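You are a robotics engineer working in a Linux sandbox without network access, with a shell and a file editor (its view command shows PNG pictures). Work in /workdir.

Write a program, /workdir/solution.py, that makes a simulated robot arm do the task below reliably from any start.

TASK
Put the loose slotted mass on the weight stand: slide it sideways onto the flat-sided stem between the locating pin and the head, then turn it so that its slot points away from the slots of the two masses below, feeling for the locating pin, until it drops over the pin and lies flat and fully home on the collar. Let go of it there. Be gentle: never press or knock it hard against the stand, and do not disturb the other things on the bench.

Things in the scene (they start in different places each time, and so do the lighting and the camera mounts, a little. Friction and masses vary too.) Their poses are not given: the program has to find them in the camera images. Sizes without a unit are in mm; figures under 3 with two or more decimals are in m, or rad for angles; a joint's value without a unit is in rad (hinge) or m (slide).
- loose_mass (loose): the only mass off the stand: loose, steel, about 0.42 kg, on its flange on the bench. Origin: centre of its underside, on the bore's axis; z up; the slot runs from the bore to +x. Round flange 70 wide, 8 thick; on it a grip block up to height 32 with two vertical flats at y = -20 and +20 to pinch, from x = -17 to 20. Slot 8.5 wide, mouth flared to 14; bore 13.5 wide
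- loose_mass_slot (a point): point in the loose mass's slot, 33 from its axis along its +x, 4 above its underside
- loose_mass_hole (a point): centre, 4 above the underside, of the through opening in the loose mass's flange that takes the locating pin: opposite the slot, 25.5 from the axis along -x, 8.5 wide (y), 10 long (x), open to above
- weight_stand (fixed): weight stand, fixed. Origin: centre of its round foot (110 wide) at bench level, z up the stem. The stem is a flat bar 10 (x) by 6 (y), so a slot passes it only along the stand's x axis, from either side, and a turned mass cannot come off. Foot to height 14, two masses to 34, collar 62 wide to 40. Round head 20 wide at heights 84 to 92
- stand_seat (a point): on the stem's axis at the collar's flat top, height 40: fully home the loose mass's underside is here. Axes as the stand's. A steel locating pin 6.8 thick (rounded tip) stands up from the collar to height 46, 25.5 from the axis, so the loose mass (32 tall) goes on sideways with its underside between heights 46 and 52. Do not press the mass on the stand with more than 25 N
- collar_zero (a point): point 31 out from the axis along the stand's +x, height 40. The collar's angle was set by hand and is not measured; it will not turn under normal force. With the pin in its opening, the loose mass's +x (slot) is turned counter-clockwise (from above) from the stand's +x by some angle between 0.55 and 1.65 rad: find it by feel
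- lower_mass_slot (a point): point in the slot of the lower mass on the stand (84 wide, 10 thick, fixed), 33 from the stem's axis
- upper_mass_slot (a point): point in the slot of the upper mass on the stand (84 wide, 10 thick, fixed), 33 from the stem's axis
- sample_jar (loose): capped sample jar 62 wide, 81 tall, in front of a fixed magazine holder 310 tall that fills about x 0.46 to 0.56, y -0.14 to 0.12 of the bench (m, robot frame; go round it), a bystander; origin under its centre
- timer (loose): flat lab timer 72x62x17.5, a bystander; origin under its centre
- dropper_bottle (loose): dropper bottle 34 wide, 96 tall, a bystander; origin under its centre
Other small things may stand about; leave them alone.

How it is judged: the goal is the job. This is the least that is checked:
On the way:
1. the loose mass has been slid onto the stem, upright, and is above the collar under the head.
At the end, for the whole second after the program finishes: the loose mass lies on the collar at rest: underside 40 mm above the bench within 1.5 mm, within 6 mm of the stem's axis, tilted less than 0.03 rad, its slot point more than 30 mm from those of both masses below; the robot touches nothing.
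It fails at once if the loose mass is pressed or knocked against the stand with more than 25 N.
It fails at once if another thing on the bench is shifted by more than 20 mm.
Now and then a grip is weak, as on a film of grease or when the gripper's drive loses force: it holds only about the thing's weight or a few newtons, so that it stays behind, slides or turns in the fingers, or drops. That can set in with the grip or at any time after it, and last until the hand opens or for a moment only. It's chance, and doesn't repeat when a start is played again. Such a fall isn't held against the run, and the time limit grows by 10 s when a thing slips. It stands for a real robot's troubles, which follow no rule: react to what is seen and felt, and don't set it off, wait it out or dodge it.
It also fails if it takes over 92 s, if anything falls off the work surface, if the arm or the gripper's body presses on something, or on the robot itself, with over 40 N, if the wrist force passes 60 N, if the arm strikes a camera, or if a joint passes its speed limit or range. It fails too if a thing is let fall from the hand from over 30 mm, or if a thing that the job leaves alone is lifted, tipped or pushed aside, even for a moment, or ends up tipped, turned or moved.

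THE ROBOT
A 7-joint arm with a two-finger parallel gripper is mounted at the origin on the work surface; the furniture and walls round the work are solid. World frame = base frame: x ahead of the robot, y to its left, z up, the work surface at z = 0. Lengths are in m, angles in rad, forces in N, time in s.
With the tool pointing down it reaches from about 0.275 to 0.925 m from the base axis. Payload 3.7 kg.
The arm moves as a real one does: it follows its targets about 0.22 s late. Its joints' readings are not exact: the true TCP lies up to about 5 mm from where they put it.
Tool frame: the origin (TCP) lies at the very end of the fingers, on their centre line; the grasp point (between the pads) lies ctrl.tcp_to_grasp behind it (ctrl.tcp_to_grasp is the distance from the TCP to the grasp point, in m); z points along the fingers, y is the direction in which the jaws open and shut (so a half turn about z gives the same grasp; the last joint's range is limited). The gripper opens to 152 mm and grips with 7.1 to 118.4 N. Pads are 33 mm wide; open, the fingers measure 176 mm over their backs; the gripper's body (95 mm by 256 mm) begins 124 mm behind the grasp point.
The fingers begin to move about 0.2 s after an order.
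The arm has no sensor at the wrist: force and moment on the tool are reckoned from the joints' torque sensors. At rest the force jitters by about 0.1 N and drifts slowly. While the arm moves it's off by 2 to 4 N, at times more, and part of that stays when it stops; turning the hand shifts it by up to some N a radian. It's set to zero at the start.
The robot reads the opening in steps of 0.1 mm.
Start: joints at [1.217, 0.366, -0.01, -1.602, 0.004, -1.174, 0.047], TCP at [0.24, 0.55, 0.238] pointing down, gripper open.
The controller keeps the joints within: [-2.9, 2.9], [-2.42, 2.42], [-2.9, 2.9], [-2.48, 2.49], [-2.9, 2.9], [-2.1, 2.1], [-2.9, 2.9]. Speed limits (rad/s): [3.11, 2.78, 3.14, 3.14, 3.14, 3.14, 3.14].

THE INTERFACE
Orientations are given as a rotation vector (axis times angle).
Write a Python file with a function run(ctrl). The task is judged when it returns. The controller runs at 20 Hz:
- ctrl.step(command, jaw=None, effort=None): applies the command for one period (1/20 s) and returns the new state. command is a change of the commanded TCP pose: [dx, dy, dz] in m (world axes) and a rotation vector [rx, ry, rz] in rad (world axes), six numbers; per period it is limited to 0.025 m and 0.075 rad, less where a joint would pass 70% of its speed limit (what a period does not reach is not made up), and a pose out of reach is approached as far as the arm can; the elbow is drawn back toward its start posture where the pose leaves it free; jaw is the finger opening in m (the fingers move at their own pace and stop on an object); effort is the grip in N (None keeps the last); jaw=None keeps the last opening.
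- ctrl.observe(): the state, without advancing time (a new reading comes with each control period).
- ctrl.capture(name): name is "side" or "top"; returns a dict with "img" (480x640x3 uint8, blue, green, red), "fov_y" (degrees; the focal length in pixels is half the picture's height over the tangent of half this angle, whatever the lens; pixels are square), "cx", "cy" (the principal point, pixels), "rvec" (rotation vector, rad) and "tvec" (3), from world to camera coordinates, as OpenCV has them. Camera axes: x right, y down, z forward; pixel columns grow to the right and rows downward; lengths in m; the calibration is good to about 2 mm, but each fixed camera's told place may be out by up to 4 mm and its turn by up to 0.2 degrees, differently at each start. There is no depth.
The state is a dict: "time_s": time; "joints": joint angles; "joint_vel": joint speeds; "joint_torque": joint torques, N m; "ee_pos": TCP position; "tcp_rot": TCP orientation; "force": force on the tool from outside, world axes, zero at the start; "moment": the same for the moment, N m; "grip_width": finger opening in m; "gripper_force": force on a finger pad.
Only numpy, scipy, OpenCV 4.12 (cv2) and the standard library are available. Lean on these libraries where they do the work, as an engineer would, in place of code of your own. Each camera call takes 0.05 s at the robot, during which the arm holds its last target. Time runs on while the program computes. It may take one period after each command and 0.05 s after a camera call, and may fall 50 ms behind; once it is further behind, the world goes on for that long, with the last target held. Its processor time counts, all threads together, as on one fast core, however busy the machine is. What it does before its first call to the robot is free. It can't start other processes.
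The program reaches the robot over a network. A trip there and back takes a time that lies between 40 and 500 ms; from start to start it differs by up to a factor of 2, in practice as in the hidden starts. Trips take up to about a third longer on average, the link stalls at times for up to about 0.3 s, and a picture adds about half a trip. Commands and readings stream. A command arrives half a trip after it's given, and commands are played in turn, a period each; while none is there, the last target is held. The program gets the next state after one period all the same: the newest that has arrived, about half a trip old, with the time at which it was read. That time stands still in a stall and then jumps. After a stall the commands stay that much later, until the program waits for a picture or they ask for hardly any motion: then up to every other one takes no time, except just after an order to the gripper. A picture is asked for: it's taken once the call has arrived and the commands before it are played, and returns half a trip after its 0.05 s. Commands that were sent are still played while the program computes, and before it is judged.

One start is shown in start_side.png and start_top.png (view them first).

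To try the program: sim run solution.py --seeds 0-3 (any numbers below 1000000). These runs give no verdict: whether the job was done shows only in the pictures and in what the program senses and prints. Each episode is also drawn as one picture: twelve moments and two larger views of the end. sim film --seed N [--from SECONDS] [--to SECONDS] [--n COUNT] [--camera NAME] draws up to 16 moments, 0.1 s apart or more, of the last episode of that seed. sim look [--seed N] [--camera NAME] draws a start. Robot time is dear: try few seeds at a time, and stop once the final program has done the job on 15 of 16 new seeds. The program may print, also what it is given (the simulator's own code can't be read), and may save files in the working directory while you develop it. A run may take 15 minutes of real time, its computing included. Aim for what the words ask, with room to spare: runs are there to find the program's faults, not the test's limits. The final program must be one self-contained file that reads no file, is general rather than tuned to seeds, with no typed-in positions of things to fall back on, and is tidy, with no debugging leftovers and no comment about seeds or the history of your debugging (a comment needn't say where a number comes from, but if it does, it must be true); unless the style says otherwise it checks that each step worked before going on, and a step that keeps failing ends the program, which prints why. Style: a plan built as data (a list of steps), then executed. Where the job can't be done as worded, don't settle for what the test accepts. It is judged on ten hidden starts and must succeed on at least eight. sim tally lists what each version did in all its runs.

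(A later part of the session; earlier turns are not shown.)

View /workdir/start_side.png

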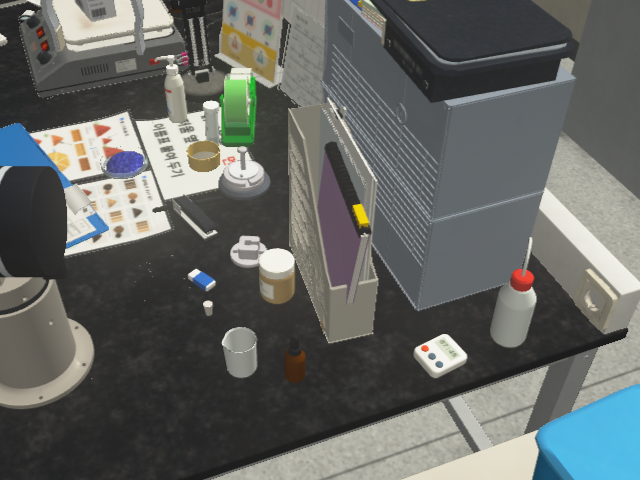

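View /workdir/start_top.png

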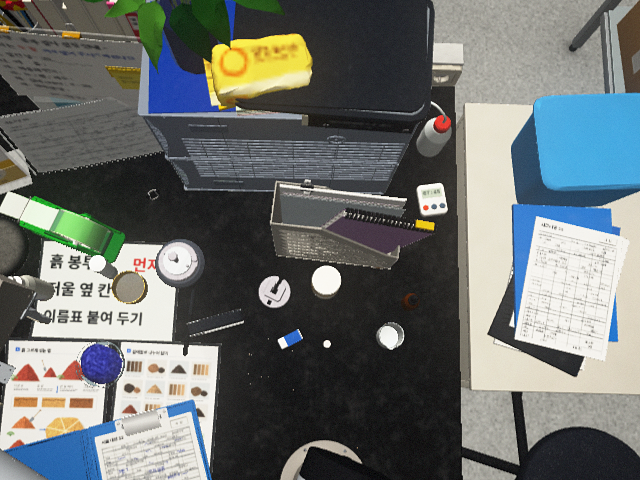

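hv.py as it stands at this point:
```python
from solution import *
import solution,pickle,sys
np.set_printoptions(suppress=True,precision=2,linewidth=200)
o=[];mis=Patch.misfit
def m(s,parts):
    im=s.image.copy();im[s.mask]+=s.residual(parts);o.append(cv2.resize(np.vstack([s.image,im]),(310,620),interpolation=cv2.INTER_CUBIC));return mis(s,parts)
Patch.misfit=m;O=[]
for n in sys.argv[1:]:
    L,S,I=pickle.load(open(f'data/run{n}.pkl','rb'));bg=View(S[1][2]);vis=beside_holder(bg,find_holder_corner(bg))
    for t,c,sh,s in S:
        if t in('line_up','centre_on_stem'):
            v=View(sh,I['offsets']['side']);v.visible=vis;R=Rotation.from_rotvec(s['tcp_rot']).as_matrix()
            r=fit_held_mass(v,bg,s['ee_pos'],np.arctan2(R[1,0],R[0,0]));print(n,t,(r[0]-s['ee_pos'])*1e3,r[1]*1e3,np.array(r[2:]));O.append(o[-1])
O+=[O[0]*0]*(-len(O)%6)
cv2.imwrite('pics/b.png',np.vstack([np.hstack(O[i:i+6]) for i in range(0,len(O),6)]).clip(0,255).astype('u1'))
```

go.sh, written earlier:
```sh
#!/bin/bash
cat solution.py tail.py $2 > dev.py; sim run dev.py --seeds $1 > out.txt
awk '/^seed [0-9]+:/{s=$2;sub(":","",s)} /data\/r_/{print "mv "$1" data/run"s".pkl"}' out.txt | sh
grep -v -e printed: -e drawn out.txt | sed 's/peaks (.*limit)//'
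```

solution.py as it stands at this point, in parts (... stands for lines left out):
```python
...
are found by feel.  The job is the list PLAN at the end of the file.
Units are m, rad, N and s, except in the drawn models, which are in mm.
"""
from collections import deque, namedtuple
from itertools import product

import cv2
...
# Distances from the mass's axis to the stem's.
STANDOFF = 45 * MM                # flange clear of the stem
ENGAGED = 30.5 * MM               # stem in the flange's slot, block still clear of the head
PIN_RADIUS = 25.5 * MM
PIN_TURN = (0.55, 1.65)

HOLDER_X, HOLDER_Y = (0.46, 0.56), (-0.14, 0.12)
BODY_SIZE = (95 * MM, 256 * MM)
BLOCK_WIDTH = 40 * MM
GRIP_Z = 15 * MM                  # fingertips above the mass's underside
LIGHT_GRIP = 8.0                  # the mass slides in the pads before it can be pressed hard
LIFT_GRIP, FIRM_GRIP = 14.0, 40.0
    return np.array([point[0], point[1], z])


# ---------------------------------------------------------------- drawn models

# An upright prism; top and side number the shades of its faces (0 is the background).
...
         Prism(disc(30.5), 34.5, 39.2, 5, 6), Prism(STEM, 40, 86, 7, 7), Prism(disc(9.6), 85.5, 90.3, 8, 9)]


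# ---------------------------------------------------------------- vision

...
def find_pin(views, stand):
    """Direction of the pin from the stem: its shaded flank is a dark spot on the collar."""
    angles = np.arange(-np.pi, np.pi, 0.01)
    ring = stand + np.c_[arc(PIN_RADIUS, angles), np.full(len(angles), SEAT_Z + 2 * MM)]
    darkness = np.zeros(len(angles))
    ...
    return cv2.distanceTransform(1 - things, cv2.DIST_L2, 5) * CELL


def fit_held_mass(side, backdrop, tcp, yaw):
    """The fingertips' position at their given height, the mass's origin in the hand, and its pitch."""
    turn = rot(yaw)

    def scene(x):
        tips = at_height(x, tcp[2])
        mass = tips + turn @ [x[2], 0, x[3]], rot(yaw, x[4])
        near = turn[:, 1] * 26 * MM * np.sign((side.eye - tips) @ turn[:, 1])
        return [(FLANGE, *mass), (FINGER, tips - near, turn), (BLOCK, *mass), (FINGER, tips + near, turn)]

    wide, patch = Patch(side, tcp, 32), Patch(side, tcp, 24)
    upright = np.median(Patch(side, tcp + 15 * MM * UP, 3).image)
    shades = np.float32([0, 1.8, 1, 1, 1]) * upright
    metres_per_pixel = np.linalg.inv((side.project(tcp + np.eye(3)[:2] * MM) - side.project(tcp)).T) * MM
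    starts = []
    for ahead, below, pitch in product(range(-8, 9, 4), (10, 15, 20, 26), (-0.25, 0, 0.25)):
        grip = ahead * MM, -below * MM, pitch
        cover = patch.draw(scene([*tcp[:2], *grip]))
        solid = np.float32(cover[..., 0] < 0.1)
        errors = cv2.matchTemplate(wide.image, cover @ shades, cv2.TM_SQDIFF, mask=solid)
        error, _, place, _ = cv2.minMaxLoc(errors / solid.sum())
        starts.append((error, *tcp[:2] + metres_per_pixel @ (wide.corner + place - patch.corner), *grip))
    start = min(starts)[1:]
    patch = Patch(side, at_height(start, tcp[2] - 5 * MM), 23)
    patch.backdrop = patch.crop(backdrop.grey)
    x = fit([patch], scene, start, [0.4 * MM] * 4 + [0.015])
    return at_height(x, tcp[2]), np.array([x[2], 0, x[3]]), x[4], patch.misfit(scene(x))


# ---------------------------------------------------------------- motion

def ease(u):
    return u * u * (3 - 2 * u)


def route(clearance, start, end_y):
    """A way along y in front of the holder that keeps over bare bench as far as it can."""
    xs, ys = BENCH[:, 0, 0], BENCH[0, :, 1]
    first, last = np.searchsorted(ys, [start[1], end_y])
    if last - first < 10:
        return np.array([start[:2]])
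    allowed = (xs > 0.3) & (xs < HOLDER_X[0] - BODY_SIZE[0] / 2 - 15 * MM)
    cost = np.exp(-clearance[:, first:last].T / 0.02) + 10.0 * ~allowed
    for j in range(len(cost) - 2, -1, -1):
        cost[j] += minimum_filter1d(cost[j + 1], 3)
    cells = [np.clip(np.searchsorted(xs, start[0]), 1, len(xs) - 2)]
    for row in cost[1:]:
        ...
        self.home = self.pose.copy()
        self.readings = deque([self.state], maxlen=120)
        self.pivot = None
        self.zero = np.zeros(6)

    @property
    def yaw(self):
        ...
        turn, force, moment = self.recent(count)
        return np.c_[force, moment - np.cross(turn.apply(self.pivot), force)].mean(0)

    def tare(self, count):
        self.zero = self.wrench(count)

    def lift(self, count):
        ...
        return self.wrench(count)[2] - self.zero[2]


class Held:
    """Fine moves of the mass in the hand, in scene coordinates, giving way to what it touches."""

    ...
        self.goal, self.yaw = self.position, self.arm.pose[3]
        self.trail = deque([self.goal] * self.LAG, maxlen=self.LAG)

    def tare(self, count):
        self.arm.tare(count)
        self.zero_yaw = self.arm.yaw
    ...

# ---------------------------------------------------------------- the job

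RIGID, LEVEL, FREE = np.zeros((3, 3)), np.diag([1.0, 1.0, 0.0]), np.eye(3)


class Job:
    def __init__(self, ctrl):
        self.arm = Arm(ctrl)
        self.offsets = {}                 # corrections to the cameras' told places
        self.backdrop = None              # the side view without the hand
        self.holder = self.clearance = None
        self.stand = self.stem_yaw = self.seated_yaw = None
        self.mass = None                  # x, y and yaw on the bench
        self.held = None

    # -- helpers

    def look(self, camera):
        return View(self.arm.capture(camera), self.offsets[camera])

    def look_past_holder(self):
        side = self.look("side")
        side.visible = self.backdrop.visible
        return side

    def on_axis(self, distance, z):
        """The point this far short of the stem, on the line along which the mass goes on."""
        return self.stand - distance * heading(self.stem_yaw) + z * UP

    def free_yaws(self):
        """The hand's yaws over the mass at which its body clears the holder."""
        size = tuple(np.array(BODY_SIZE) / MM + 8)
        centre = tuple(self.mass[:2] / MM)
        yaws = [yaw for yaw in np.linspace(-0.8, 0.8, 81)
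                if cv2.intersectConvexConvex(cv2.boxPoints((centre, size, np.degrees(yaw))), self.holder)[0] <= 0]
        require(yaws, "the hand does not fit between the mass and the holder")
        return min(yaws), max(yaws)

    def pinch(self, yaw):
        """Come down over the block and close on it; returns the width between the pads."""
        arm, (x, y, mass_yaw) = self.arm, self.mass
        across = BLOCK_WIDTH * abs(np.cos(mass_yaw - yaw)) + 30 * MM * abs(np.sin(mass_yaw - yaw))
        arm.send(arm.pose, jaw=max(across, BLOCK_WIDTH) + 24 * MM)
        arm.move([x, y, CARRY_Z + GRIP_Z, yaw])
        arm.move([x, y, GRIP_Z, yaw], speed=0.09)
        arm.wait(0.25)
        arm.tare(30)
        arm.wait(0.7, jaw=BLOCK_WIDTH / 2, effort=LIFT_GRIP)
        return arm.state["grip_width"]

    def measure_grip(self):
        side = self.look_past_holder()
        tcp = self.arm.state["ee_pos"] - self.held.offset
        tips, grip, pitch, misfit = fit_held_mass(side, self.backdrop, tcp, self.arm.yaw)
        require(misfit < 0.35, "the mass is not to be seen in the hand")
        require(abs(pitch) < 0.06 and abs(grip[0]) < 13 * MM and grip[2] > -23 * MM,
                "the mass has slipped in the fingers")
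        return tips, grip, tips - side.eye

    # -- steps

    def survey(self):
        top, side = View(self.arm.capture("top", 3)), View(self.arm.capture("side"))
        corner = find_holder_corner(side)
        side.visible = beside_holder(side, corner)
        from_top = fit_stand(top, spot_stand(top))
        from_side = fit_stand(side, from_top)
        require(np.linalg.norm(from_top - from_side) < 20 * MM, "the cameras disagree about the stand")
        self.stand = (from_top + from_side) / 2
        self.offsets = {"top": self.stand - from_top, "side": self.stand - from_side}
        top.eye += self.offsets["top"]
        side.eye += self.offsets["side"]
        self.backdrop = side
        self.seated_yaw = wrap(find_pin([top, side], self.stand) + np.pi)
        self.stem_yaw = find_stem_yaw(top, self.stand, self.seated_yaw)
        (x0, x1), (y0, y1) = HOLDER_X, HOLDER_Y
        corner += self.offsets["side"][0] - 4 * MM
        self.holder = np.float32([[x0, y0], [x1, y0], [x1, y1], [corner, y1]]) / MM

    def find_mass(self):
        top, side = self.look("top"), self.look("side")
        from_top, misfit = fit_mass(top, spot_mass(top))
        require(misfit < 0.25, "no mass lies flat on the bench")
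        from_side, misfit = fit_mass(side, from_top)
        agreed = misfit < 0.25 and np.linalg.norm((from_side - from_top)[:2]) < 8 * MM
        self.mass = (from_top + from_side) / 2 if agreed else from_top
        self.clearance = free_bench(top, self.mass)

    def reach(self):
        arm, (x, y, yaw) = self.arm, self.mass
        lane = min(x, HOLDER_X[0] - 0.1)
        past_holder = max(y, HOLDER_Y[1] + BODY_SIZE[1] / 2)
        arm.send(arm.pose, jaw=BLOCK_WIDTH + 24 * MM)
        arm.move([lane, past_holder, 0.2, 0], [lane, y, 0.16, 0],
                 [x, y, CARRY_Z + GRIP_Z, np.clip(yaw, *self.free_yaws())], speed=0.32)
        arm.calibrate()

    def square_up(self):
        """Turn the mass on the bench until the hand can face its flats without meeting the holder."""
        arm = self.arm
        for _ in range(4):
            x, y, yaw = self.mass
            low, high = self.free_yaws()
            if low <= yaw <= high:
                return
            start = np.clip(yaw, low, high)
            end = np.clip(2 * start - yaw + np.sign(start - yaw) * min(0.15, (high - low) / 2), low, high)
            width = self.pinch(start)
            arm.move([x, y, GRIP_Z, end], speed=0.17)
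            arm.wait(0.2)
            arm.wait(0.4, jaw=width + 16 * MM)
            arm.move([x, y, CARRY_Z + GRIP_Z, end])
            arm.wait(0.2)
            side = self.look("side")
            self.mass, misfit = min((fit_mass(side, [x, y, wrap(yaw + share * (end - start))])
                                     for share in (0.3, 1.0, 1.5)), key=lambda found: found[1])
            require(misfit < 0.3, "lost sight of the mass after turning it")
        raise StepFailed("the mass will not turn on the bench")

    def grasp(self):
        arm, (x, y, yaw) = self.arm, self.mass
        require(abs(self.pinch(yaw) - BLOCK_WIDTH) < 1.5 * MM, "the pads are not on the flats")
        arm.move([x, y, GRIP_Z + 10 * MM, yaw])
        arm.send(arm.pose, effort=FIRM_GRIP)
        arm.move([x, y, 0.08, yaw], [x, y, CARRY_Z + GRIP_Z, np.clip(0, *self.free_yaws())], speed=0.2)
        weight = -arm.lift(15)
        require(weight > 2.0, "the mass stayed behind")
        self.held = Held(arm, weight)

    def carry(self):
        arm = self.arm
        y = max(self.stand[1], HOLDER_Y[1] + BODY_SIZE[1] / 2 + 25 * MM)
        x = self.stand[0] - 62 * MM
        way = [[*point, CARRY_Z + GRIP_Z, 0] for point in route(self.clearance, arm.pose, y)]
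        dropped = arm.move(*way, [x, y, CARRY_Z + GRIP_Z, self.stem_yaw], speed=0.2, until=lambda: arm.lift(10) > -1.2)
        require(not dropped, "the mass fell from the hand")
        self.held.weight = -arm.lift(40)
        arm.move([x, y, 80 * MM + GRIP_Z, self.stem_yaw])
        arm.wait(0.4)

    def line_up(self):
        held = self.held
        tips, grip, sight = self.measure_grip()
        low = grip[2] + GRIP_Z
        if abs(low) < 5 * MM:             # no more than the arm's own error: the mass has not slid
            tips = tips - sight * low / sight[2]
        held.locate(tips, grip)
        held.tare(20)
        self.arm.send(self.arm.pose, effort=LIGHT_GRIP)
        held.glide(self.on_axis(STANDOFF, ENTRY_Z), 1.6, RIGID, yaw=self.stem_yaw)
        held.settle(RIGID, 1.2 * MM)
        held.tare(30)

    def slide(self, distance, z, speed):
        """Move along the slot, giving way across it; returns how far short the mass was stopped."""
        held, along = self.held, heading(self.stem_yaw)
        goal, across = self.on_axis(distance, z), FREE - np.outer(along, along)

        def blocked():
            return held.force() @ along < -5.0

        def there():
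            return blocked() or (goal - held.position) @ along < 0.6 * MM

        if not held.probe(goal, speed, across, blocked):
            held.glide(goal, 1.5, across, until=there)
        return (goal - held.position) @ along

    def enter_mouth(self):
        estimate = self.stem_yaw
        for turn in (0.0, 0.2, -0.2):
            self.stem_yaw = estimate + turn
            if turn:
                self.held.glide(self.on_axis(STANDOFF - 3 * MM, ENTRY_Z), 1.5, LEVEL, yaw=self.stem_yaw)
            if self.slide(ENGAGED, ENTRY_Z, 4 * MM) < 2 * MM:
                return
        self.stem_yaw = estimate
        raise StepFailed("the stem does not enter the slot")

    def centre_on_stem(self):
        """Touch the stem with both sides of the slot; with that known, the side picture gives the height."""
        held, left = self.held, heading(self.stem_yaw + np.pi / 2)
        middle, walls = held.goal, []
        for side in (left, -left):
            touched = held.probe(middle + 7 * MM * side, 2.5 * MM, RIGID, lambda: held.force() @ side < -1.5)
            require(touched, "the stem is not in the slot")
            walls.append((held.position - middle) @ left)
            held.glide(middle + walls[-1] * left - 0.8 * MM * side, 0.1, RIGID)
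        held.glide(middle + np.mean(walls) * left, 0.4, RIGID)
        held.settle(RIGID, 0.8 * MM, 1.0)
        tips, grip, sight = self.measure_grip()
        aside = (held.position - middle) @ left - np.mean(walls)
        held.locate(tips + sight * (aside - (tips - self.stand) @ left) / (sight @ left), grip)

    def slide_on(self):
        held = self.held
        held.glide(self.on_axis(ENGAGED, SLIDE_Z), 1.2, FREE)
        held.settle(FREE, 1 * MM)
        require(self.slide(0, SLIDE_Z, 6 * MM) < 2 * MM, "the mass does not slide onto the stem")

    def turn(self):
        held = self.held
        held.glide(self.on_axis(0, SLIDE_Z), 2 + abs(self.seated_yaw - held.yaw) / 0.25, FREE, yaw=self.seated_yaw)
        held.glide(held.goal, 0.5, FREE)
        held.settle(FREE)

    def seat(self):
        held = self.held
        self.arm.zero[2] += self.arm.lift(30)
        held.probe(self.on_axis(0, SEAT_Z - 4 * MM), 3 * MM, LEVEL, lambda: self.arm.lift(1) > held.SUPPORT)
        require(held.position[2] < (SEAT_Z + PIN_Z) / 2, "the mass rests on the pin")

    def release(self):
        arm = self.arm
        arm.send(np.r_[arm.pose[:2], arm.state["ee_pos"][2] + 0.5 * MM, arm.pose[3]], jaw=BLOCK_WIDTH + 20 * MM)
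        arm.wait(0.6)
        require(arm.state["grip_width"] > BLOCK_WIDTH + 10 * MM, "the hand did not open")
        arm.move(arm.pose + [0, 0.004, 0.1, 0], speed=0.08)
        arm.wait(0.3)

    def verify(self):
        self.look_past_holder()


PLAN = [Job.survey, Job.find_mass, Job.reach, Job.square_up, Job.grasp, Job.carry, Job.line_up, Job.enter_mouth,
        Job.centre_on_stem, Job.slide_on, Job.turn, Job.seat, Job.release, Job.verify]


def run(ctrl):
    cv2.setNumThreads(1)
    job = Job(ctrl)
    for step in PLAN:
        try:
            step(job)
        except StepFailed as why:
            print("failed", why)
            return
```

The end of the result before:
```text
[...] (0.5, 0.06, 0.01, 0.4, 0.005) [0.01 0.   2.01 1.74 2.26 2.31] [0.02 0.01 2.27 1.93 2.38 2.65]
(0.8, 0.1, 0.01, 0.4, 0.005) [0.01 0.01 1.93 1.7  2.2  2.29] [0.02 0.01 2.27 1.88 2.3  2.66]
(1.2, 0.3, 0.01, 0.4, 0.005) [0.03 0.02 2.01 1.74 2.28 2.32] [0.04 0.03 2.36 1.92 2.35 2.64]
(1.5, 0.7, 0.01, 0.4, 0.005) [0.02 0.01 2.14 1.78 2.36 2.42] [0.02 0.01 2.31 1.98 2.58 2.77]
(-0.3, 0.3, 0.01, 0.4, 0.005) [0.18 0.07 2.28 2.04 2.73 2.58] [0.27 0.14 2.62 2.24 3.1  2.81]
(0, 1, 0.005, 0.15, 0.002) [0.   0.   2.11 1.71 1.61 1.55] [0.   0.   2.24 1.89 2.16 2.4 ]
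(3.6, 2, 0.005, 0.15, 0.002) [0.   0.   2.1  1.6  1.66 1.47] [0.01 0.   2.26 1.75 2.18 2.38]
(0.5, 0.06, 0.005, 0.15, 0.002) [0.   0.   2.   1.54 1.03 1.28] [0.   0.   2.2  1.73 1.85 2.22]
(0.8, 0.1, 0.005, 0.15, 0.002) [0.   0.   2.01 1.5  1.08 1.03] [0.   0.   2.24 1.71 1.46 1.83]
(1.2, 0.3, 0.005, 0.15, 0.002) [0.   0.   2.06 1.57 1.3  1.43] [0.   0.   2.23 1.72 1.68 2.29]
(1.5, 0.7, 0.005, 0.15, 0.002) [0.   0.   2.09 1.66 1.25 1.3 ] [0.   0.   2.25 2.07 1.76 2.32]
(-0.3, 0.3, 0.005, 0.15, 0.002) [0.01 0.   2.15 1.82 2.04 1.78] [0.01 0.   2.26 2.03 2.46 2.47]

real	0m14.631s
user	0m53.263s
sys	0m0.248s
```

```bash
cd /workdir; python3 - <<'E'
s=open('solution.py').read()
def cut(a,b,new):
    global s
    i=s.index(a);j=s.index(b,i) if b else len(s);s=s[:i]+new+s[j:]
cut('ENTRY_Z =','PIN_RADIUS','''LOOK_Z = 80 * MM
CARRY_Z = 115 * MM
# Distances from the mass's axis to the stem's.
RUN_UP = 68 * MM                  # far enough for all joints to be moving steadily before the mouth
AT_MOUTH = 42 * MM                # the flange is about to meet the stem
AT_HEAD = 27 * MM                 # the block comes under the head
''')
cut('FINGER = ','STEM =','''FINGER = [Prism(mirrored((16.5, 3), (15, 4.25), (-15, 4.25), (-16.5, 3)), 0, 90, 4, 4)]
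PAD = [Prism(mirrored((16.5, 1.75), (-16.5, 1.75)), 0, 48, 5, 6)]
''')
cut('def fit_held_mass','# ------------------------------------------------'+'---------------- motion','''def fit_held_mass(side, backdrop, tcp, yaw):
    """The fingertips' position at their given height, the mass's origin in the hand, its pitch, the misfit."""
    turn = rot(yaw)
    near = turn[:, 1] * MM * np.sign((side.eye - tcp) @ turn[:, 1])

    def scene(x):
        tips = at_height(x, tcp[2])
        mass = tips + turn @ [x[2], 0, x[3]], rot(yaw, x[4])
        return [(FLANGE, *mass), (FINGER, tips - 27.75 * near, turn), (PAD, tips - 21.75 * near, turn),
                (BLOCK, *mass), (PAD, tips + 21.75 * near, turn), (FINGER, tips + 27.75 * near, turn)]

    wide, patch = Patch(side, tcp + 8 * MM * UP, 38), Patch(side, tcp + 8 * MM * UP, 29)
    shades = np.float32([0, 1.8, 1, 1, 1, 1.8, 1]) * np.median(Patch(side, tcp + 15 * MM * UP, 5).image)
    metres_per_pixel = np.linalg.inv((side.project(tcp + np.eye(3)[:2] * MM) - side.project(tcp)).T) * MM
    starts = []
    for ahead, below, pitch in product(range(-10, 11, 4), range(10, 29, 2), (-0.25, 0, 0.25)):
        grip = ahead * MM, -below * MM, pitch
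        cover = patch.draw(scene([*tcp[:2], *grip]))
        solid = np.float32(cover[..., 0] < 0.1)
        errors = cv2.matchTemplate(wide.image, cover @ shades, cv2.TM_SQDIFF, mask=solid)
        error, _, place, _ = cv2.minMaxLoc(errors / solid.sum())
        starts.append((error, *tcp[:2] + metres_per_pixel @ (wide.corner + place - patch.corner), *grip))
    start = min(starts)[1:]
    patch = Patch(side, at_height(start, tcp[2] + 6 * MM), 28)
    patch.backdrop = patch.crop(backdrop.grey)
    x = fit([patch], scene, start, [0.4 * MM] * 4 + [0.015])
    return at_height(x, tcp[2]), np.array([x[2], 0, x[3]]), x[4], patch.misfit(scene(x))


def fit_seated_mass(side, backdrop, stand, yaw):
    """Height of the mass's underside on the stand, and the fit's misfit."""
    across = np.cross(side.eye - stand, UP)
    across /= np.linalg.norm(across)
    stem_top = [Prism(STEM, 72, 86, 2, 2), STAND[-1]._replace(top=4, side=2)]

    def scene(x):
        return [(FLANGE + BLOCK, stand + x[0] * UP + x[1] * across, rot(x[2])), (stem_top, stand, np.eye(3))]

    patch = Patch(side, stand + 55 * MM * UP, 24)
    patch.backdrop = patch.crop(backdrop.grey)
    x = fit([patch], scene, [(SEAT_Z + PIN_Z) / 2, 0, yaw], [0.4 * MM, 0.4 * MM, 0.02])
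    return x[0], patch.misfit(scene(x))


''')
cut('class Held:',None,'''RIGID, LEVEL, FREE = np.zeros((3, 3)), np.diag([1.0, 1.0, 0.0]), np.eye(3)


class Held:
    """Fine moves of the mass in the hand, in scene coordinates, giving way to what it touches."""

    LAG = 7                       # periods by which the readings trail the commands
    TOUCH = 1.3                   # sideways force that counts as contact
    SUPPORT = 2.8                 # vertical force that counts as contact
    MOMENT_ARM = 0.255            # from the point the moment is read about, down to the mass

    def __init__(self, arm, tips, grip):
        """`tips` is where the fingertips are now, `grip` the mass's origin from them at zero yaw."""
        self.arm, self.grip = arm, grip
        self.offset = arm.state["ee_pos"] - tips      # arm coordinates minus scene coordinates
        self.trim = np.zeros(3)                       # makes up for the arm's steady lag behind its target
        self.relief = np.zeros(3)                     # passing retreat from a contact
        self.goal, self.yaw = self.position, arm.pose[3]
        self.trail = deque([self.goal] * self.LAG, maxlen=self.LAG)
        self.zero, self.zero_yaw = arm.wrench(40), arm.yaw

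    @property
    def position(self):
        return self.arm.state["ee_pos"] - self.offset + rot(self.arm.yaw) @ self.grip

    def tare(self, count):
        self.zero, self.zero_yaw = self.arm.wrench(count), self.arm.yaw

    def lift(self, count):
        """Upward force of the stand on the mass."""
        return self.arm.wrench(count)[2] - self.zero[2]

    def force(self):
        """Force of the stand on the mass.  Its sideways part comes mostly from the far less noisy moment."""
        arm = self.arm
        pivot, pivot_at_tare = (rot(yaw, 0, np.pi) @ arm.pivot for yaw in (arm.yaw, self.zero_yaw))
        lift = self.lift(3)
        sure_lift = lift if abs(lift) > self.SUPPORT else 0.0
        force, moment = np.split(arm.wrench(2) - self.zero, 2)
        moment += np.cross(pivot * sure_lift - (pivot - pivot_at_tare) * WEIGHT, UP)
        lever, doubt = self.MOMENT_ARM + pivot[2], 0.02 ** 2
        return at_height((np.cross(UP, moment) * lever + force * doubt) / (lever ** 2 + doubt), lift)

    def pressed(self, sense):
        """Whether the stand pushes the mass up (1) or down (-1) by more than friction on the stem explains."""
        return sense * self.lift(2) > self.SUPPORT + 0.7 * np.hypot(*self.force()[:2])

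    def step(self, goal, yaw, yielding):
        """One period toward the goal; `yielding` projects onto the directions in which to give way."""
        self.goal, self.yaw = goal, yaw
        self.trail.append(goal)
        error = self.trail[0] - self.position
        force = yielding @ self.force()
        self.relief *= 1 - 1.2 * DT
        for part, least in ((at_height(force, 0), self.TOUCH), (force * UP, self.SUPPORT)):
            size = np.linalg.norm(part)
            if size > least:
                normal = part / size
                self.offset += normal * np.clip(0.6 * MM - error @ normal, 0, 2 * MM) * 2.5 * DT
                self.relief += normal * 0.5 * MM * min(size - least, 12) * DT
        self.trim += 0.5 * np.clip(error, -0.8 * MM, 0.8 * MM) * DT
        self.arm.send(np.r_[goal + self.offset + self.trim + self.relief - rot(yaw) @ self.grip, yaw])
        while not self.arm.fresh:
            self.arm.send(self.arm.pose)

    def glide(self, goal, seconds, yielding, yaw=None, until=None, profile=ease):
        """Move the mass to the goal; true if `until` stopped it."""
        start, start_yaw = self.goal, self.yaw
        turn = 0.0 if yaw is None else yaw - start_yaw
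        for u in profile(np.linspace(0, 1, int(seconds / DT) + 2)[1:]):
            self.step(start + u * (goal - start), start_yaw + u * turn, yielding)
            if until and until():
                return True
        return False

    def probe(self, goal, speed, yielding, until=None):
        """Move toward the goal at a steady speed; true if `until` stopped it."""
        return self.glide(goal, np.linalg.norm(goal - self.goal) / speed, yielding, until=until, profile=np.asarray)

    def lost(self):
        """Whether the hand has stopped carrying the mass."""
        return self.lift(18) > 0.7 * WEIGHT and self.lift(4) > 0.6 * WEIGHT + 0.5 * np.hypot(*self.force()[:2])


# ---------------------------------------------------------------- the job

class Job:
    def __init__(self, ctrl):
        self.arm = Arm(ctrl)
        self.offsets = {}                 # corrections to the cameras' told places
        self.backdrop = None              # the side view without the hand
        self.holder = self.clearance = None
        self.stand = self.stem_yaw = self.seated_yaw = None
        self.mass = None                  # x, y and yaw on the bench
        self.empty = None                 # the vertical force reading with nothing in the hand
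        self.held = None                  # set while the mass is being worked onto the stand
        self.stem_corrections = cycle((0.22, -0.44, 0.22))

    # -- helpers

    def look(self, camera):
        return View(self.arm.capture(camera), self.offsets[camera])

    def look_past_holder(self):
        side = self.look("side")
        side.visible = self.backdrop.visible
        return side

    def carrying(self, count):
        return self.empty - self.arm.wrench(count)[2] > 0.4 * WEIGHT

    def on_axis(self, distance, z):
        """The point this far short of the stem, on the line along which the mass goes on."""
        return self.stand - distance * heading(self.stem_yaw) + z * UP

    def short_of_stem(self):
        return (self.stand - self.held.position) @ heading(self.stem_yaw)

    def free_yaws(self):
        """The range of the hand's yaw over the mass in which its body clears the holder."""
        size = tuple(np.array(BODY_SIZE) / MM + 8)
        centre = tuple(self.mass[:2] / MM)
        yaws = [yaw for yaw in np.linspace(-0.8, 0.8, 81)
                if cv2.intersectConvexConvex(cv2.boxPoints((centre, size, np.degrees(yaw))), self.holder)[0] <= 0]
        require(yaws, "the hand does not fit between the mass and the holder")
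        return min(yaws), max(yaws)

    def pinch(self, yaw):
        """Come down over the block and close on it; returns the width between the pads."""
        arm, (x, y, mass_yaw) = self.arm, self.mass
        across = BLOCK_WIDTH * abs(np.cos(mass_yaw - yaw)) + 30 * MM * abs(np.sin(mass_yaw - yaw))
        arm.send(arm.pose, jaw=max(across, BLOCK_WIDTH) + 26 * MM)
        arm.move([x, y, CARRY_Z + GRIP_Z, yaw])
        arm.move([x, y, GRIP_Z, yaw], speed=0.09)
        arm.wait(0.25)
        self.empty = arm.wrench(30)[2]
        arm.wait(0.7, jaw=BLOCK_WIDTH / 2, effort=LIFT_GRIP)
        return arm.state["grip_width"]

    def let_go(self):
        """Open the hand and raise it clear."""
        arm = self.arm
        opening = max(arm.state["grip_width"], BLOCK_WIDTH) + 16 * MM
        arm.wait(0.5, jaw=min(opening, 2 * BLOCK_WIDTH))
        arm.move([*arm.pose[:2], max(arm.pose[2], CARRY_Z + GRIP_Z), arm.pose[3]], speed=0.12)
        arm.wait(0.2)

    def look_again(self, yaws):
        """Update the pose of the mass that lies under the raised hand."""
        side = self.look("side")
        self.mass, misfit = min((fit_mass(side, [*self.mass[:2], wrap(yaw)]) for yaw in yaws), key=lambda f: f[1])
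        require(misfit < 0.3, "the mass is not where it was left")

    def level_under_head(self):
        """Raise the mass against the head, which levels it in the light grip and gives its height."""
        held = self.held
        touched = held.probe(at_height(held.goal, HEAD_Z + 10 * MM), 4 * MM, LEVEL, lambda: held.pressed(-1))
        require(touched, "the mass does not come up to the head")
        held.probe(held.goal + 1.5 * MM * UP, 3 * MM, LEVEL)
        held.glide(held.goal, 0.4, LEVEL)
        rise = held.position[2] - HEAD_Z
        held.grip, held.goal = held.grip - rise * UP, held.goal - rise * UP
        held.glide(at_height(held.goal, SLIDE_Z), 1.2, LEVEL)

    # -- steps

    def survey(self):
        top, side = View(self.arm.capture("top", 3)), View(self.arm.capture("side"))
        corner = find_holder_corner(side)
        side.visible = beside_holder(side, corner)
        from_top = fit_stand(top, spot_stand(top))
        from_side = fit_stand(side, from_top)
        require(np.linalg.norm(from_top - from_side) < 20 * MM, "the cameras disagree about the stand")
        self.stand = (from_top + from_side) / 2
        self.offsets = {"top": self.stand - from_top, "side": self.stand - from_side}
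        top.eye += self.offsets["top"]
        side.eye += self.offsets["side"]
        self.backdrop = side
        self.seated_yaw = wrap(find_pin([top, side], self.stand) + np.pi)
        self.stem_yaw = find_stem_yaw(top, self.stand, self.seated_yaw)
        (x0, x1), (y0, y1) = HOLDER_X, HOLDER_Y
        corner += self.offsets["side"][0] - 4 * MM
        self.holder = np.float32([[x0, y0], [x1, y0], [x1, y1], [corner, y1]]) / MM

    def find_mass(self):
        top, side = self.look("top"), self.look("side")
        from_top, misfit = fit_mass(top, spot_mass(top))
        require(misfit < 0.25, "no mass lies flat on the bench")
        from_side, misfit = fit_mass(side, from_top)
        agreed = misfit < 0.25 and np.linalg.norm((from_side - from_top)[:2]) < 8 * MM
        self.mass = (from_top + from_side) / 2 if agreed else from_top
        self.clearance = free_bench(top, self.mass)

    def reach(self):
        arm, (x, y, yaw) = self.arm, self.mass
        hover = [x, y, CARRY_Z + GRIP_Z, np.clip(yaw, *self.free_yaws())]
        arm.send(arm.pose, jaw=BLOCK_WIDTH + 26 * MM)
        arm.move([LANE_X, max(y, PAST_HOLDER_Y), 0.2, 0], [LANE_X, y, 0.16, 0], hover, speed=0.32)
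        arm.calibrate()

    def square_up(self):
        """Turn the mass on the bench until the hand can face its flats without meeting the holder."""
        for _ in range(5):
            x, y, yaw = self.mass
            low, high = self.free_yaws()
            if low <= yaw <= high:
                return
            start = np.clip(yaw, low, high)
            end = np.clip(2 * start - yaw + np.sign(start - yaw) * min(0.15, (high - low) / 2), low, high)
            self.pinch(start)
            self.arm.move([x, y, GRIP_Z + 1.5 * MM, end], speed=0.17)
            self.arm.wait(0.2)
            self.let_go()
            self.look_again([yaw + end - start, end])
        raise StepFailed("the mass will not turn on the bench")

    def grasp(self):
        arm, (x, y, yaw) = self.arm, self.mass
        require(abs(self.pinch(yaw) - BLOCK_WIDTH) < 1.5 * MM, "the pads are not on the flats")
        arm.move([x, y, GRIP_Z + 10 * MM, yaw])
        arm.send(arm.pose, effort=FIRM_GRIP)
        arm.move([x, y, 0.08, yaw], [x, y, CARRY_Z + GRIP_Z, np.clip(0, *self.free_yaws())], speed=0.15)
        require(self.carrying(12), "the mass stayed behind")

    def carry(self):
        arm = self.arm
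        x, y = self.stand[0] - RUN_UP - 8 * MM, max(self.stand[1], PAST_HOLDER_Y)
        yaw = max(self.stem_yaw, 0.12)    # shows the far pad's top edge to the side camera
        way = [[*point, CARRY_Z + GRIP_Z, 0] for point in route(self.clearance, arm.pose, y)]
        dropped = arm.move(*way, [x, y, CARRY_Z + GRIP_Z, yaw], [x, y, LOOK_Z + GRIP_Z, yaw], speed=0.17,
                           until=lambda: not self.carrying(12))
        arm.wait(0.6)
        require(not dropped and self.carrying(12), "the mass fell from the hand")

    def line_up(self):
        """See where the held mass is, in the same picture as the stand, and go to the start of the slide."""
        arm, self.held = self.arm, None
        side = self.look_past_holder()
        tips, grip, pitch, misfit = fit_held_mass(side, self.backdrop, arm.state["ee_pos"], arm.yaw)
        sag = -grip[2] - GRIP_Z
        require(misfit < 0.45, "the mass is not to be seen in the hand")
        require(abs(pitch) < 0.06 and abs(grip[0]) < 13 * MM and abs(sag) < 5 * MM,
                "the mass has slipped in the fingers")
        # One picture gives no depth, but the mass's height is known from where it was picked up.
        sight = tips - side.eye
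        self.held = Held(arm, tips + sight * (sag - 0.7 * MM) / sight[2], grip)
        arm.send(arm.pose, effort=LIGHT_GRIP)
        self.held.glide(self.on_axis(RUN_UP, SLIDE_Z), 1.8, RIGID, yaw=self.stem_yaw)

    def slide_on(self):
        """Go on in one movement: joint friction throws the hand off its line whenever it stops."""
        held, along = self.held, heading(self.stem_yaw)
        across = FREE - np.outer(along, along)

        def blocked():
            require(not held.lost(), "the hand no longer carries the mass")
            return held.force() @ along < -5.0

        held.probe(self.on_axis(RUN_UP - 10 * MM, SLIDE_Z), 10 * MM, RIGID)
        require(self.carrying(12), "the mass fell from the hand")
        held.tare(30)
        for distance, speed in ((AT_MOUTH, 8 * MM), (AT_HEAD - 2 * MM, 4 * MM), (4 * MM, 7 * MM), (0, 4 * MM)):
            if held.probe(self.on_axis(distance, SLIDE_Z), speed, across, blocked):
                break
        require(self.short_of_stem() < 3.5 * MM, "the mass does not slide onto the stem")

    def turn(self):
        held = self.held
        seconds = 1.5 + abs(self.seated_yaw - held.yaw) / 0.25
        dropped = held.glide(self.on_axis(0, SLIDE_Z), seconds, FREE, yaw=self.seated_yaw, until=held.lost)
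        require(not dropped, "the hand no longer carries the mass")

    def seat(self):
        """Feel downward for the collar; where the pin is met first, rise, turn a little and feel again."""
        held = self.held

        def landed():
            return held.pressed(1)

        for extra in (0.0, 0.11, -0.11, 0.22, -0.22):
            if extra:
                self.level_under_head()
                held.glide(self.on_axis(0, SLIDE_Z), 2.0, FREE, yaw=self.seated_yaw + extra)
            touched = (held.probe(self.on_axis(0, SEAT_Z + 2 * MM), 2.5 * MM, LEVEL, landed)
                       or held.probe(self.on_axis(0, SEAT_Z - 5 * MM), 1.2 * MM, LEVEL, landed))
            require(touched, "the collar was not felt")
            if held.position[2] < (SEAT_Z + PIN_Z) / 2:
                return
        raise StepFailed("the mass does not drop over the pin")

    def release(self):
        arm = self.arm
        arm.send(np.r_[arm.pose[:2], arm.state["ee_pos"][2], arm.pose[3]], jaw=BLOCK_WIDTH + 16 * MM)
        self.let_go()
        require(arm.state["grip_width"] > BLOCK_WIDTH + 10 * MM, "the hand did not open")
        arm.move(arm.pose + [0, 0.01, 0.03, 0])
        arm.wait(0.2)

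    def verify(self):
        height, misfit = fit_seated_mass(self.look_past_holder(), self.backdrop, self.stand, self.held.yaw)
        require(misfit < 0.45 and abs(height - SEAT_Z) < 2.5 * MM, "the mass does not lie on the collar")

    # -- remedies: each puts things in order after a failed step and returns the step to go on with

    def stand_back(self):
        """Take the empty hand out of the cameras' way."""
        arm, self.held = self.arm, None
        if not np.allclose(arm.pose, arm.home):
            self.let_go()
            arm.move([LANE_X, arm.pose[1], 0.16, 0], [LANE_X, max(arm.pose[1], PAST_HOLDER_Y), 0.2, 0], arm.home)
        return Job.find_mass

    def set_down(self):
        """Put the mass, if it is still in the hand, on a bare part of the bench for a fresh grip."""
        arm, self.held = self.arm, None
        if arm.pose[2] > 2 * GRIP_Z:
            if not self.carrying(12):
                return self.stand_back()
            way = route(self.clearance, self.mass, arm.pose[1])[::-1]
            room = self.clearance[tuple(np.rint((way - BENCH[0, 0, :2]) / CELL).astype(int).T)]
            way = way[:1 + np.argmax(np.r_[room[:-1] > 52 * MM, True])]
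            self.mass = np.r_[way[-1], 0]
            arm.move(*[[*point, CARRY_Z + GRIP_Z + 15 * MM, 0] for point in (arm.pose[:2], *way)], speed=0.2)
            arm.move([*way[-1], GRIP_Z + 35 * MM, 0], speed=0.1)
            arm.wait(0.2, effort=LIGHT_GRIP)
            arm.move([*way[-1], GRIP_Z + 3 * MM, 0], speed=0.025, until=lambda: arm.wrench(1)[2] - self.empty > 22)
        self.let_go()
        self.look_again([arm.pose[3]])
        return Job.square_up

    def regrip(self):
        """Take a fresh grip on the mass where it rests on the stand."""
        arm, held = self.arm, self.held
        arm.wait(0.5, jaw=BLOCK_WIDTH + 12 * MM)
        held.grip = at_height(held.grip, -GRIP_Z)
        held.goal = at_height(held.goal, (SEAT_Z + PIN_Z) / 2)
        arm.move(np.r_[held.goal + held.offset - rot(held.yaw) @ held.grip, held.yaw], speed=0.06)
        arm.wait(0.5)
        arm.wait(0.6, jaw=BLOCK_WIDTH / 2, effort=LIGHT_GRIP)
        self.level_under_head()
        if abs(held.yaw - self.stem_yaw) > 0.01:
            return Job.turn
        side = self.look_past_holder()
        _, grip, _, misfit = fit_held_mass(side, self.backdrop, arm.state["ee_pos"] - held.offset, arm.yaw)
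        if misfit < 0.45:
            held.goal = held.goal + (grip[0] - held.grip[0]) * heading(held.yaw)
            held.grip[0] = grip[0]
        return Job.slide_on

    def back_off(self):
        """After a slide that did not get there: judge the cause by where it ended, and correct for it."""
        held, distance = self.held, self.short_of_stem()
        if not self.carrying(18):
            return self.regrip() if distance < AT_HEAD else self.stand_back()
        held.glide(self.on_axis(distance + 6 * MM, SLIDE_Z), 0.8, FREE)
        if distance < AT_HEAD + 3 * MM:
            held.offset[2] -= 2 * MM      # the block met the head
        elif distance > AT_MOUTH - 2 * MM:
            sight = held.position - self.backdrop.eye
            held.offset -= sight * -3 * MM / sight[2]     # the flange met the pin
        else:
            self.stem_yaw += next(self.stem_corrections)  # the stem jammed in the mouth
        held.glide(self.on_axis(distance + 18 * MM, SLIDE_Z), 2.0, FREE, yaw=self.stem_yaw)
        return Job.slide_on


# Each step checks its own result; the remedy beside it is applied when the check fails.
PLAN = [
    (Job.survey, lambda job: Job.survey),
    (Job.find_mass, Job.stand_back),
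    (Job.reach, Job.stand_back),
    (Job.square_up, Job.stand_back),
    (Job.grasp, Job.set_down),
    (Job.carry, Job.set_down),
    (Job.line_up, Job.set_down),
    (Job.slide_on, Job.back_off),
    (Job.turn, Job.regrip),
    (Job.seat, Job.regrip),
    (Job.release, lambda job: Job.release),
    (Job.verify, Job.regrip),
]
TRIES = 4


def run(ctrl):
    cv2.setNumThreads(1)
    job, failures = Job(ctrl), Counter()
    steps = [step for step, _ in PLAN]
    index, remedy = 0, None
    while index < len(PLAN):
        try:
            if remedy:
                index, remedy = steps.index(remedy(job)), None
            steps[index](job)
            index += 1
        except StepFailed as why:
            name = steps[index].__name__
            failures[name] += 1
            print(f"{name} failed at {job.arm.state['time_s']:.1f} s: {why}")
            if failures[name] == TRIES:
                print(f"Giving up: {name} keeps failing.")
                return
            remedy = Job.stand_back if remedy and job.held is None else PLAN[index][1]
    print("The mass is seated on the collar.")
''')
s=s.replace('''
        held.probe(self.on_axis(RUN_UP - 10 * MM, SLIDE_Z), 10 * MM, RIGID)
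        require(self.carrying(12), "the mass fell from the hand")
        held.tare(30)
        for distance, speed in ((AT_MOUTH, 8 * MM), (AT_HEAD - 2 * MM, 4 * MM), (4 * MM, 7 * MM), (0, 4 * MM)):
            if held.probe(''','''
        start = (self.stand - held.goal) @ along
        for distance, speed in ((AT_MOUTH, 8 * MM), (AT_HEAD - 2 * MM, 4 * MM), (4 * MM, 7 * MM), (0, 4 * MM)):
            if distance < start and held.probe(''').replace('''RIGID, yaw=self.stem_yaw)

    def slide_on''','''RIGID, yaw=self.stem_yaw)
        self.held.probe(self.on_axis(RUN_UP - 10 * MM, SLIDE_Z), 10 * MM, RIGID)
        require(self.carrying(12), "the mass fell from the hand")
        self.held.tare(30)

    def slide_on''')
s=s.replace('import deque,','import Counter, deque,').replace('import product','import cycle, product')
s=s.replace('''BLOCK_WIDTH = 40 * MM
''','''LANE_X = HOLDER_X[0] - 0.1        # the hand travels along y here, in front of the holder
PAST_HOLDER_Y = HOLDER_Y[1] + BODY_SIZE[1] / 2 + 25 * MM

WEIGHT = 0.42 * 9.81
BLOCK_WIDTH = 40 * MM
''')
cut('    def tare(self, count):\n        self.zero = self.wrench','RIGID, LEVEL','\n')
s=s.replace("        self.zero = np.zeros(6)\n","")
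# keep the body off the holder's end while lining up
s=s.replace('''        self.held.glide(self.on_axis(RUN_UP, SLIDE_Z), 1.8''','''        self.held.glide(self.on_axis(RUN_UP, SLIDE_Z), 1.8''')
open('solution.py','w').write(s)
t=open('tail.py').read()
i=t.index('_loc=');j=t.index('def run')
t=t[:i]+'''_fs=fit_seated_mass
def fit_seated_mass(*a):
    r=_fs(*a); print('  seated z %.1f misfit %.2f'%(r[0]*1e3,r[1])); return r
'''+t[j:]
open('tail.py','w').write(t)
E
./go.sh 0-5; python3 hv.py 0 1 2 3 4 5
```

View /workdir/pics/b.png

```text
seed 0: ran (50.99 s, 3.67 s of it while the program computed)
  : {'wrist_N': 22.0, 'joint_speed': 0.4}
      held: tips-tcp [ 7.67 13.34  0.  ] grip [ -6.45   0.   -21.35] pitch 0.006 misfit 0.14
    line_up failed at 16.6 s: the mass has slipped in the fingers
    line_up failed at 24.6 s: the mass is not where it was left
    grasp failed at 34.8 s: the pads are not on the flats
    grasp failed at 37.2 s: the mass is not where it was left
    grasp failed at 47.1 s: the pads are not on the flats
    grasp failed at 49.5 s: the mass is not where it was left
    Giving up: grasp keeps failing.
    data/r_217716.pkl stand [520.68 271.91] yaw -0.21 seat 1.22 pivot [ 15.92 -44.59 168.51] w None
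    reach 6.5; grasp 12.0; carry 16.3; set_down 24.3; stand_back 28.2; reach 31.7; grasp 34.8; set_down 36.9; stand_back 40.8; reach 44.0; grasp 47.1; set_down 49.2;
seed 1: stopped at 58.25 s: the arm or the gripper's body pressed on something with over 40 N (gripper body/arm wrist3 on tray_stack_c12) (58.25 s, 2.96 s of it while the program computed)
  : {'wrist_N': 32.76, 'joint_speed': 0.39}
    Traceback (most recent call last):
      File "/workdir/dev.py", line 874, in run
        try: _run(ctrl)
             ~~~~^^^^^^
      File "/workdir/dev.py", line 832, in run
        steps[index](job)
        ~~~~~~~~~~~~^^^^^
      File "/workdir/dev.py", line 708, in turn
        dropped = held.glide(self.on_axis(0, SLIDE_Z), seconds, FREE, yaw=self.seated_yaw, until=held.lost)
      File "/workdir/dev.py", line 508, in glide
        self.step(start + u * (goal - start), start_yaw + u * turn, yielding)
        ~~~~~~~~~^^^^^^^^^^^^^^^^^^^^^^^^^^^^^^^^^^^^^^^^^^^^^^^^^^^^^^^^^^^^
      File "/workdir/dev.py", line 499, in step
        self.arm.send(np.r_[goal + self.offset + self.trim + self.relief - rot(yaw) @ self.grip, yaw])
        ~~~~~~~~~~~~~^^^^^^^^^^^^^^^^^^^^^^^^^^^^^^^^^^^^^^^^^^^^^^^^^^^^^^^^^^^^^^^^^^^^^^^^^^^^^^^^^
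      File "/workdir/dev.py", line 858, in _s
        _send(s,pose,**k); j=_J[-1]; h=j.held; t=_tag()
        ~~~~~^^^^^^^^^^^^
      File "/workdir/dev.py", line 391, in send
        state = self.ctrl.step(np.r_[change[:3], 0, 0, change[3]], **grip)
    Over: ended
    
    During handling of the above exception, another exception occurred:
    
    Traceback (most recent call last):
      File "/workdir/dev.py", line 877, in run
        print(name,'stand',j.stand[:2]*1e3,'yaw %.2f seat %.2f'%(j.stem_yaw,j.seated_yaw),'pivot',None if j.arm.pivot is None else j.arm.pivot*1e3,'w',j.held and round(j.held.weight,1))
                                                                                                                                                                        ^^^^^^^^^^^^^
    AttributeError: 'Held' object has no attribute 'weight'
      held: tips-tcp [3.4  6.09 0.  ] grip [ -4.86   0.   -15.91] pitch -0.000 misfit 0.21
    slide_on failed at 35.8 s: the mass does not slide onto the stem
    turn failed at 47.6 s: the hand no longer carries the mass
seed 2: stopped at 50.07 s: the program stopped with an error, or used up its computing time (50.07 s, 2.73 s of it while the program computed)
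  : {'wrist_N': 20.99, 'joint_speed': 0.23}
    Traceback (most recent call last):
      File "/workdir/dev.py", line 877, in run
        print(name,'stand',j.stand[:2]*1e3,'yaw %.2f seat %.2f'%(j.stem_yaw,j.seated_yaw),'pivot',None if j.arm.pivot is None else j.arm.pivot*1e3,'w',j.held and round(j.held.weight,1))
                                                                                                                                                                        ^^^^^^^^^^^^^
    AttributeError: 'Held' object has no attribute 'weight'
      held: tips-tcp [6.68 9.58 0.  ] grip [ -4.18   0.   -16.46] pitch -0.008 misfit 0.13
      seated z 39.8 misfit 0.10
    The mass is seated on the collar.
seed 3: stopped at 81.33 s: the program stopped with an error, or used up its computing time (81.33 s, 2.48 s of it while the program computed)
  : {'wrist_N': 23.25, 'joint_speed': 0.39}
    Traceback (most recent call last):
      File "/workdir/dev.py", line 877, in run
        print(name,'stand',j.stand[:2]*1e3,'yaw %.2f seat %.2f'%(j.stem_yaw,j.seated_yaw),'pivot',None if j.arm.pivot is None else j.arm.pivot*1e3,'w',j.held and round(j.held.weight,1))
                                                                                                                                                                        ^^^^^^^^^^^^^
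    AttributeError: 'Held' object has no attribute 'weight'
      held: tips-tcp [4.56 2.01 0.  ] grip [ -6.17   0.   -16.57] pitch -0.002 misfit 0.14
    slide_on failed at 31.2 s: the mass does not slide onto the stem
    slide_on failed at 37.6 s: the mass does not slide onto the stem
    turn failed at 51.5 s: the hand no longer carries the mass
    turn failed at 60.1 s: the hand no longer carries the mass
      seated z 40.7 misfit 0.11
    The mass is seated on the collar.
seed 4: stopped at 39.88 s: the arm or the gripper's body pressed on something with over 40 N (gripper body/arm wrist3 on tray_stack_c12) (39.88 s, 2.77 s of it while the program computed)
  : {'wrist_N': 38.14, 'joint_speed': 0.26}
    Traceback (most recent call last):
      File "/workdir/dev.py", line 874, in run
        try: _run(ctrl)
             ~~~~^^^^^^
      File "/workdir/dev.py", line 832, in run
        steps[index](job)
        ~~~~~~~~~~~~^^^^^
      File "/workdir/dev.py", line 708, in turn
        dropped = held.glide(self.on_axis(0, SLIDE_Z), seconds, FREE, yaw=self.seated_yaw, until=held.lost)
      File "/workdir/dev.py", line 508, in glide
        self.step(start + u * (goal - start), start_yaw + u * turn, yielding)
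        ~~~~~~~~~^^^^^^^^^^^^^^^^^^^^^^^^^^^^^^^^^^^^^^^^^^^^^^^^^^^^^^^^^^^^
      File "/workdir/dev.py", line 499, in step
        self.arm.send(np.r_[goal + self.offset + self.trim + self.relief - rot(yaw) @ self.grip, yaw])
        ~~~~~~~~~~~~~^^^^^^^^^^^^^^^^^^^^^^^^^^^^^^^^^^^^^^^^^^^^^^^^^^^^^^^^^^^^^^^^^^^^^^^^^^^^^^^^^
      File "/workdir/dev.py", line 858, in _s
        _send(s,pose,**k); j=_J[-1]; h=j.held; t=_tag()
        ~~~~~^^^^^^^^^^^^
      File "/workdir/dev.py", line 391, in send
        state = self.ctrl.step(np.r_[change[:3], 0, 0, change[3]], **grip)
    Over: ended
    
    During handling of the above exception, another exception occurred:
    
    Traceback (most recent call last):
      File "/workdir/dev.py", line 877, in run
        print(name,'stand',j.stand[:2]*1e3,'yaw %.2f seat %.2f'%(j.stem_yaw,j.seated_yaw),'pivot',None if j.arm.pivot is None else j.arm.pivot*1e3,'w',j.held and round(j.held.weight,1))
                                                                                                                                                                        ^^^^^^^^^^^^^
    AttributeError: 'Held' object has no attribute 'weight'
      held: tips-tcp [1.71 5.44 0.  ] grip [ -2.99   0.   -16.94] pitch 0.000 misfit 0.12
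seed 5: stopped at 46.15 s: the program stopped with an error, or used up its computing time (46.15 s, 2.58 s of it while the program computed)
  : {'wrist_N': 19.63, 'joint_speed': 0.38}
    Traceback (most recent call last):
      File "/workdir/dev.py", line 877, in run
        print(name,'stand',j.stand[:2]*1e3,'yaw %.2f seat %.2f'%(j.stem_yaw,j.seated_yaw),'pivot',None if j.arm.pivot is None else j.arm.pivot*1e3,'w',j.held and round(j.held.weight,1))
                                                                                                                                                                        ^^^^^^^^^^^^^
    AttributeError: 'Held' object has no attribute 'weight'
      held: tips-tcp [3.82 8.27 0.  ] grip [ -3.79   0.   -14.6 ] pitch 0.000 misfit 0.16
    slide_on failed at 24.0 s: the mass does not slide onto the stem
    slide_on failed at 34.5 s: the mass does not slide onto the stem
    slide_on failed at 38.7 s: the mass does not slide onto the stem
    slide_on failed at 46.1 s: the mass does not slide onto the stem
    Giving up: slide_on keeps failing.
6 run
0 line_up [ 7.67 13.34  0.  ] [ -6.45   0.   -21.35] [0.01 0.14]
1 line_up [2.52 2.94 0.  ] [ -4.76   0.   -13.93] [0.01 0.22]
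2 line_up [5.63 9.82 0.  ] [ -6.55   0.   -16.15] [-0.01  0.12]
2 centre_on_stem [ 9.38 19.09  0.  ] [ -6.53   0.   -25.04] [-0.03  0.17]
Traceback (most recent call last):
  File "/workdir/hv.py", line 9, in <module>
    L,S,I=pickle.load(open(f'data/run{n}.pkl','rb'));bg=View(S[1][2]);vis=beside_holder(bg,find_holder_corner(bg))
                      ~~~~^^^^^^^^^^^^^^^^^^^^^^^^^
FileNotFoundError: [Errno 2] No such file or directory: 'data/run3.pkl'
```

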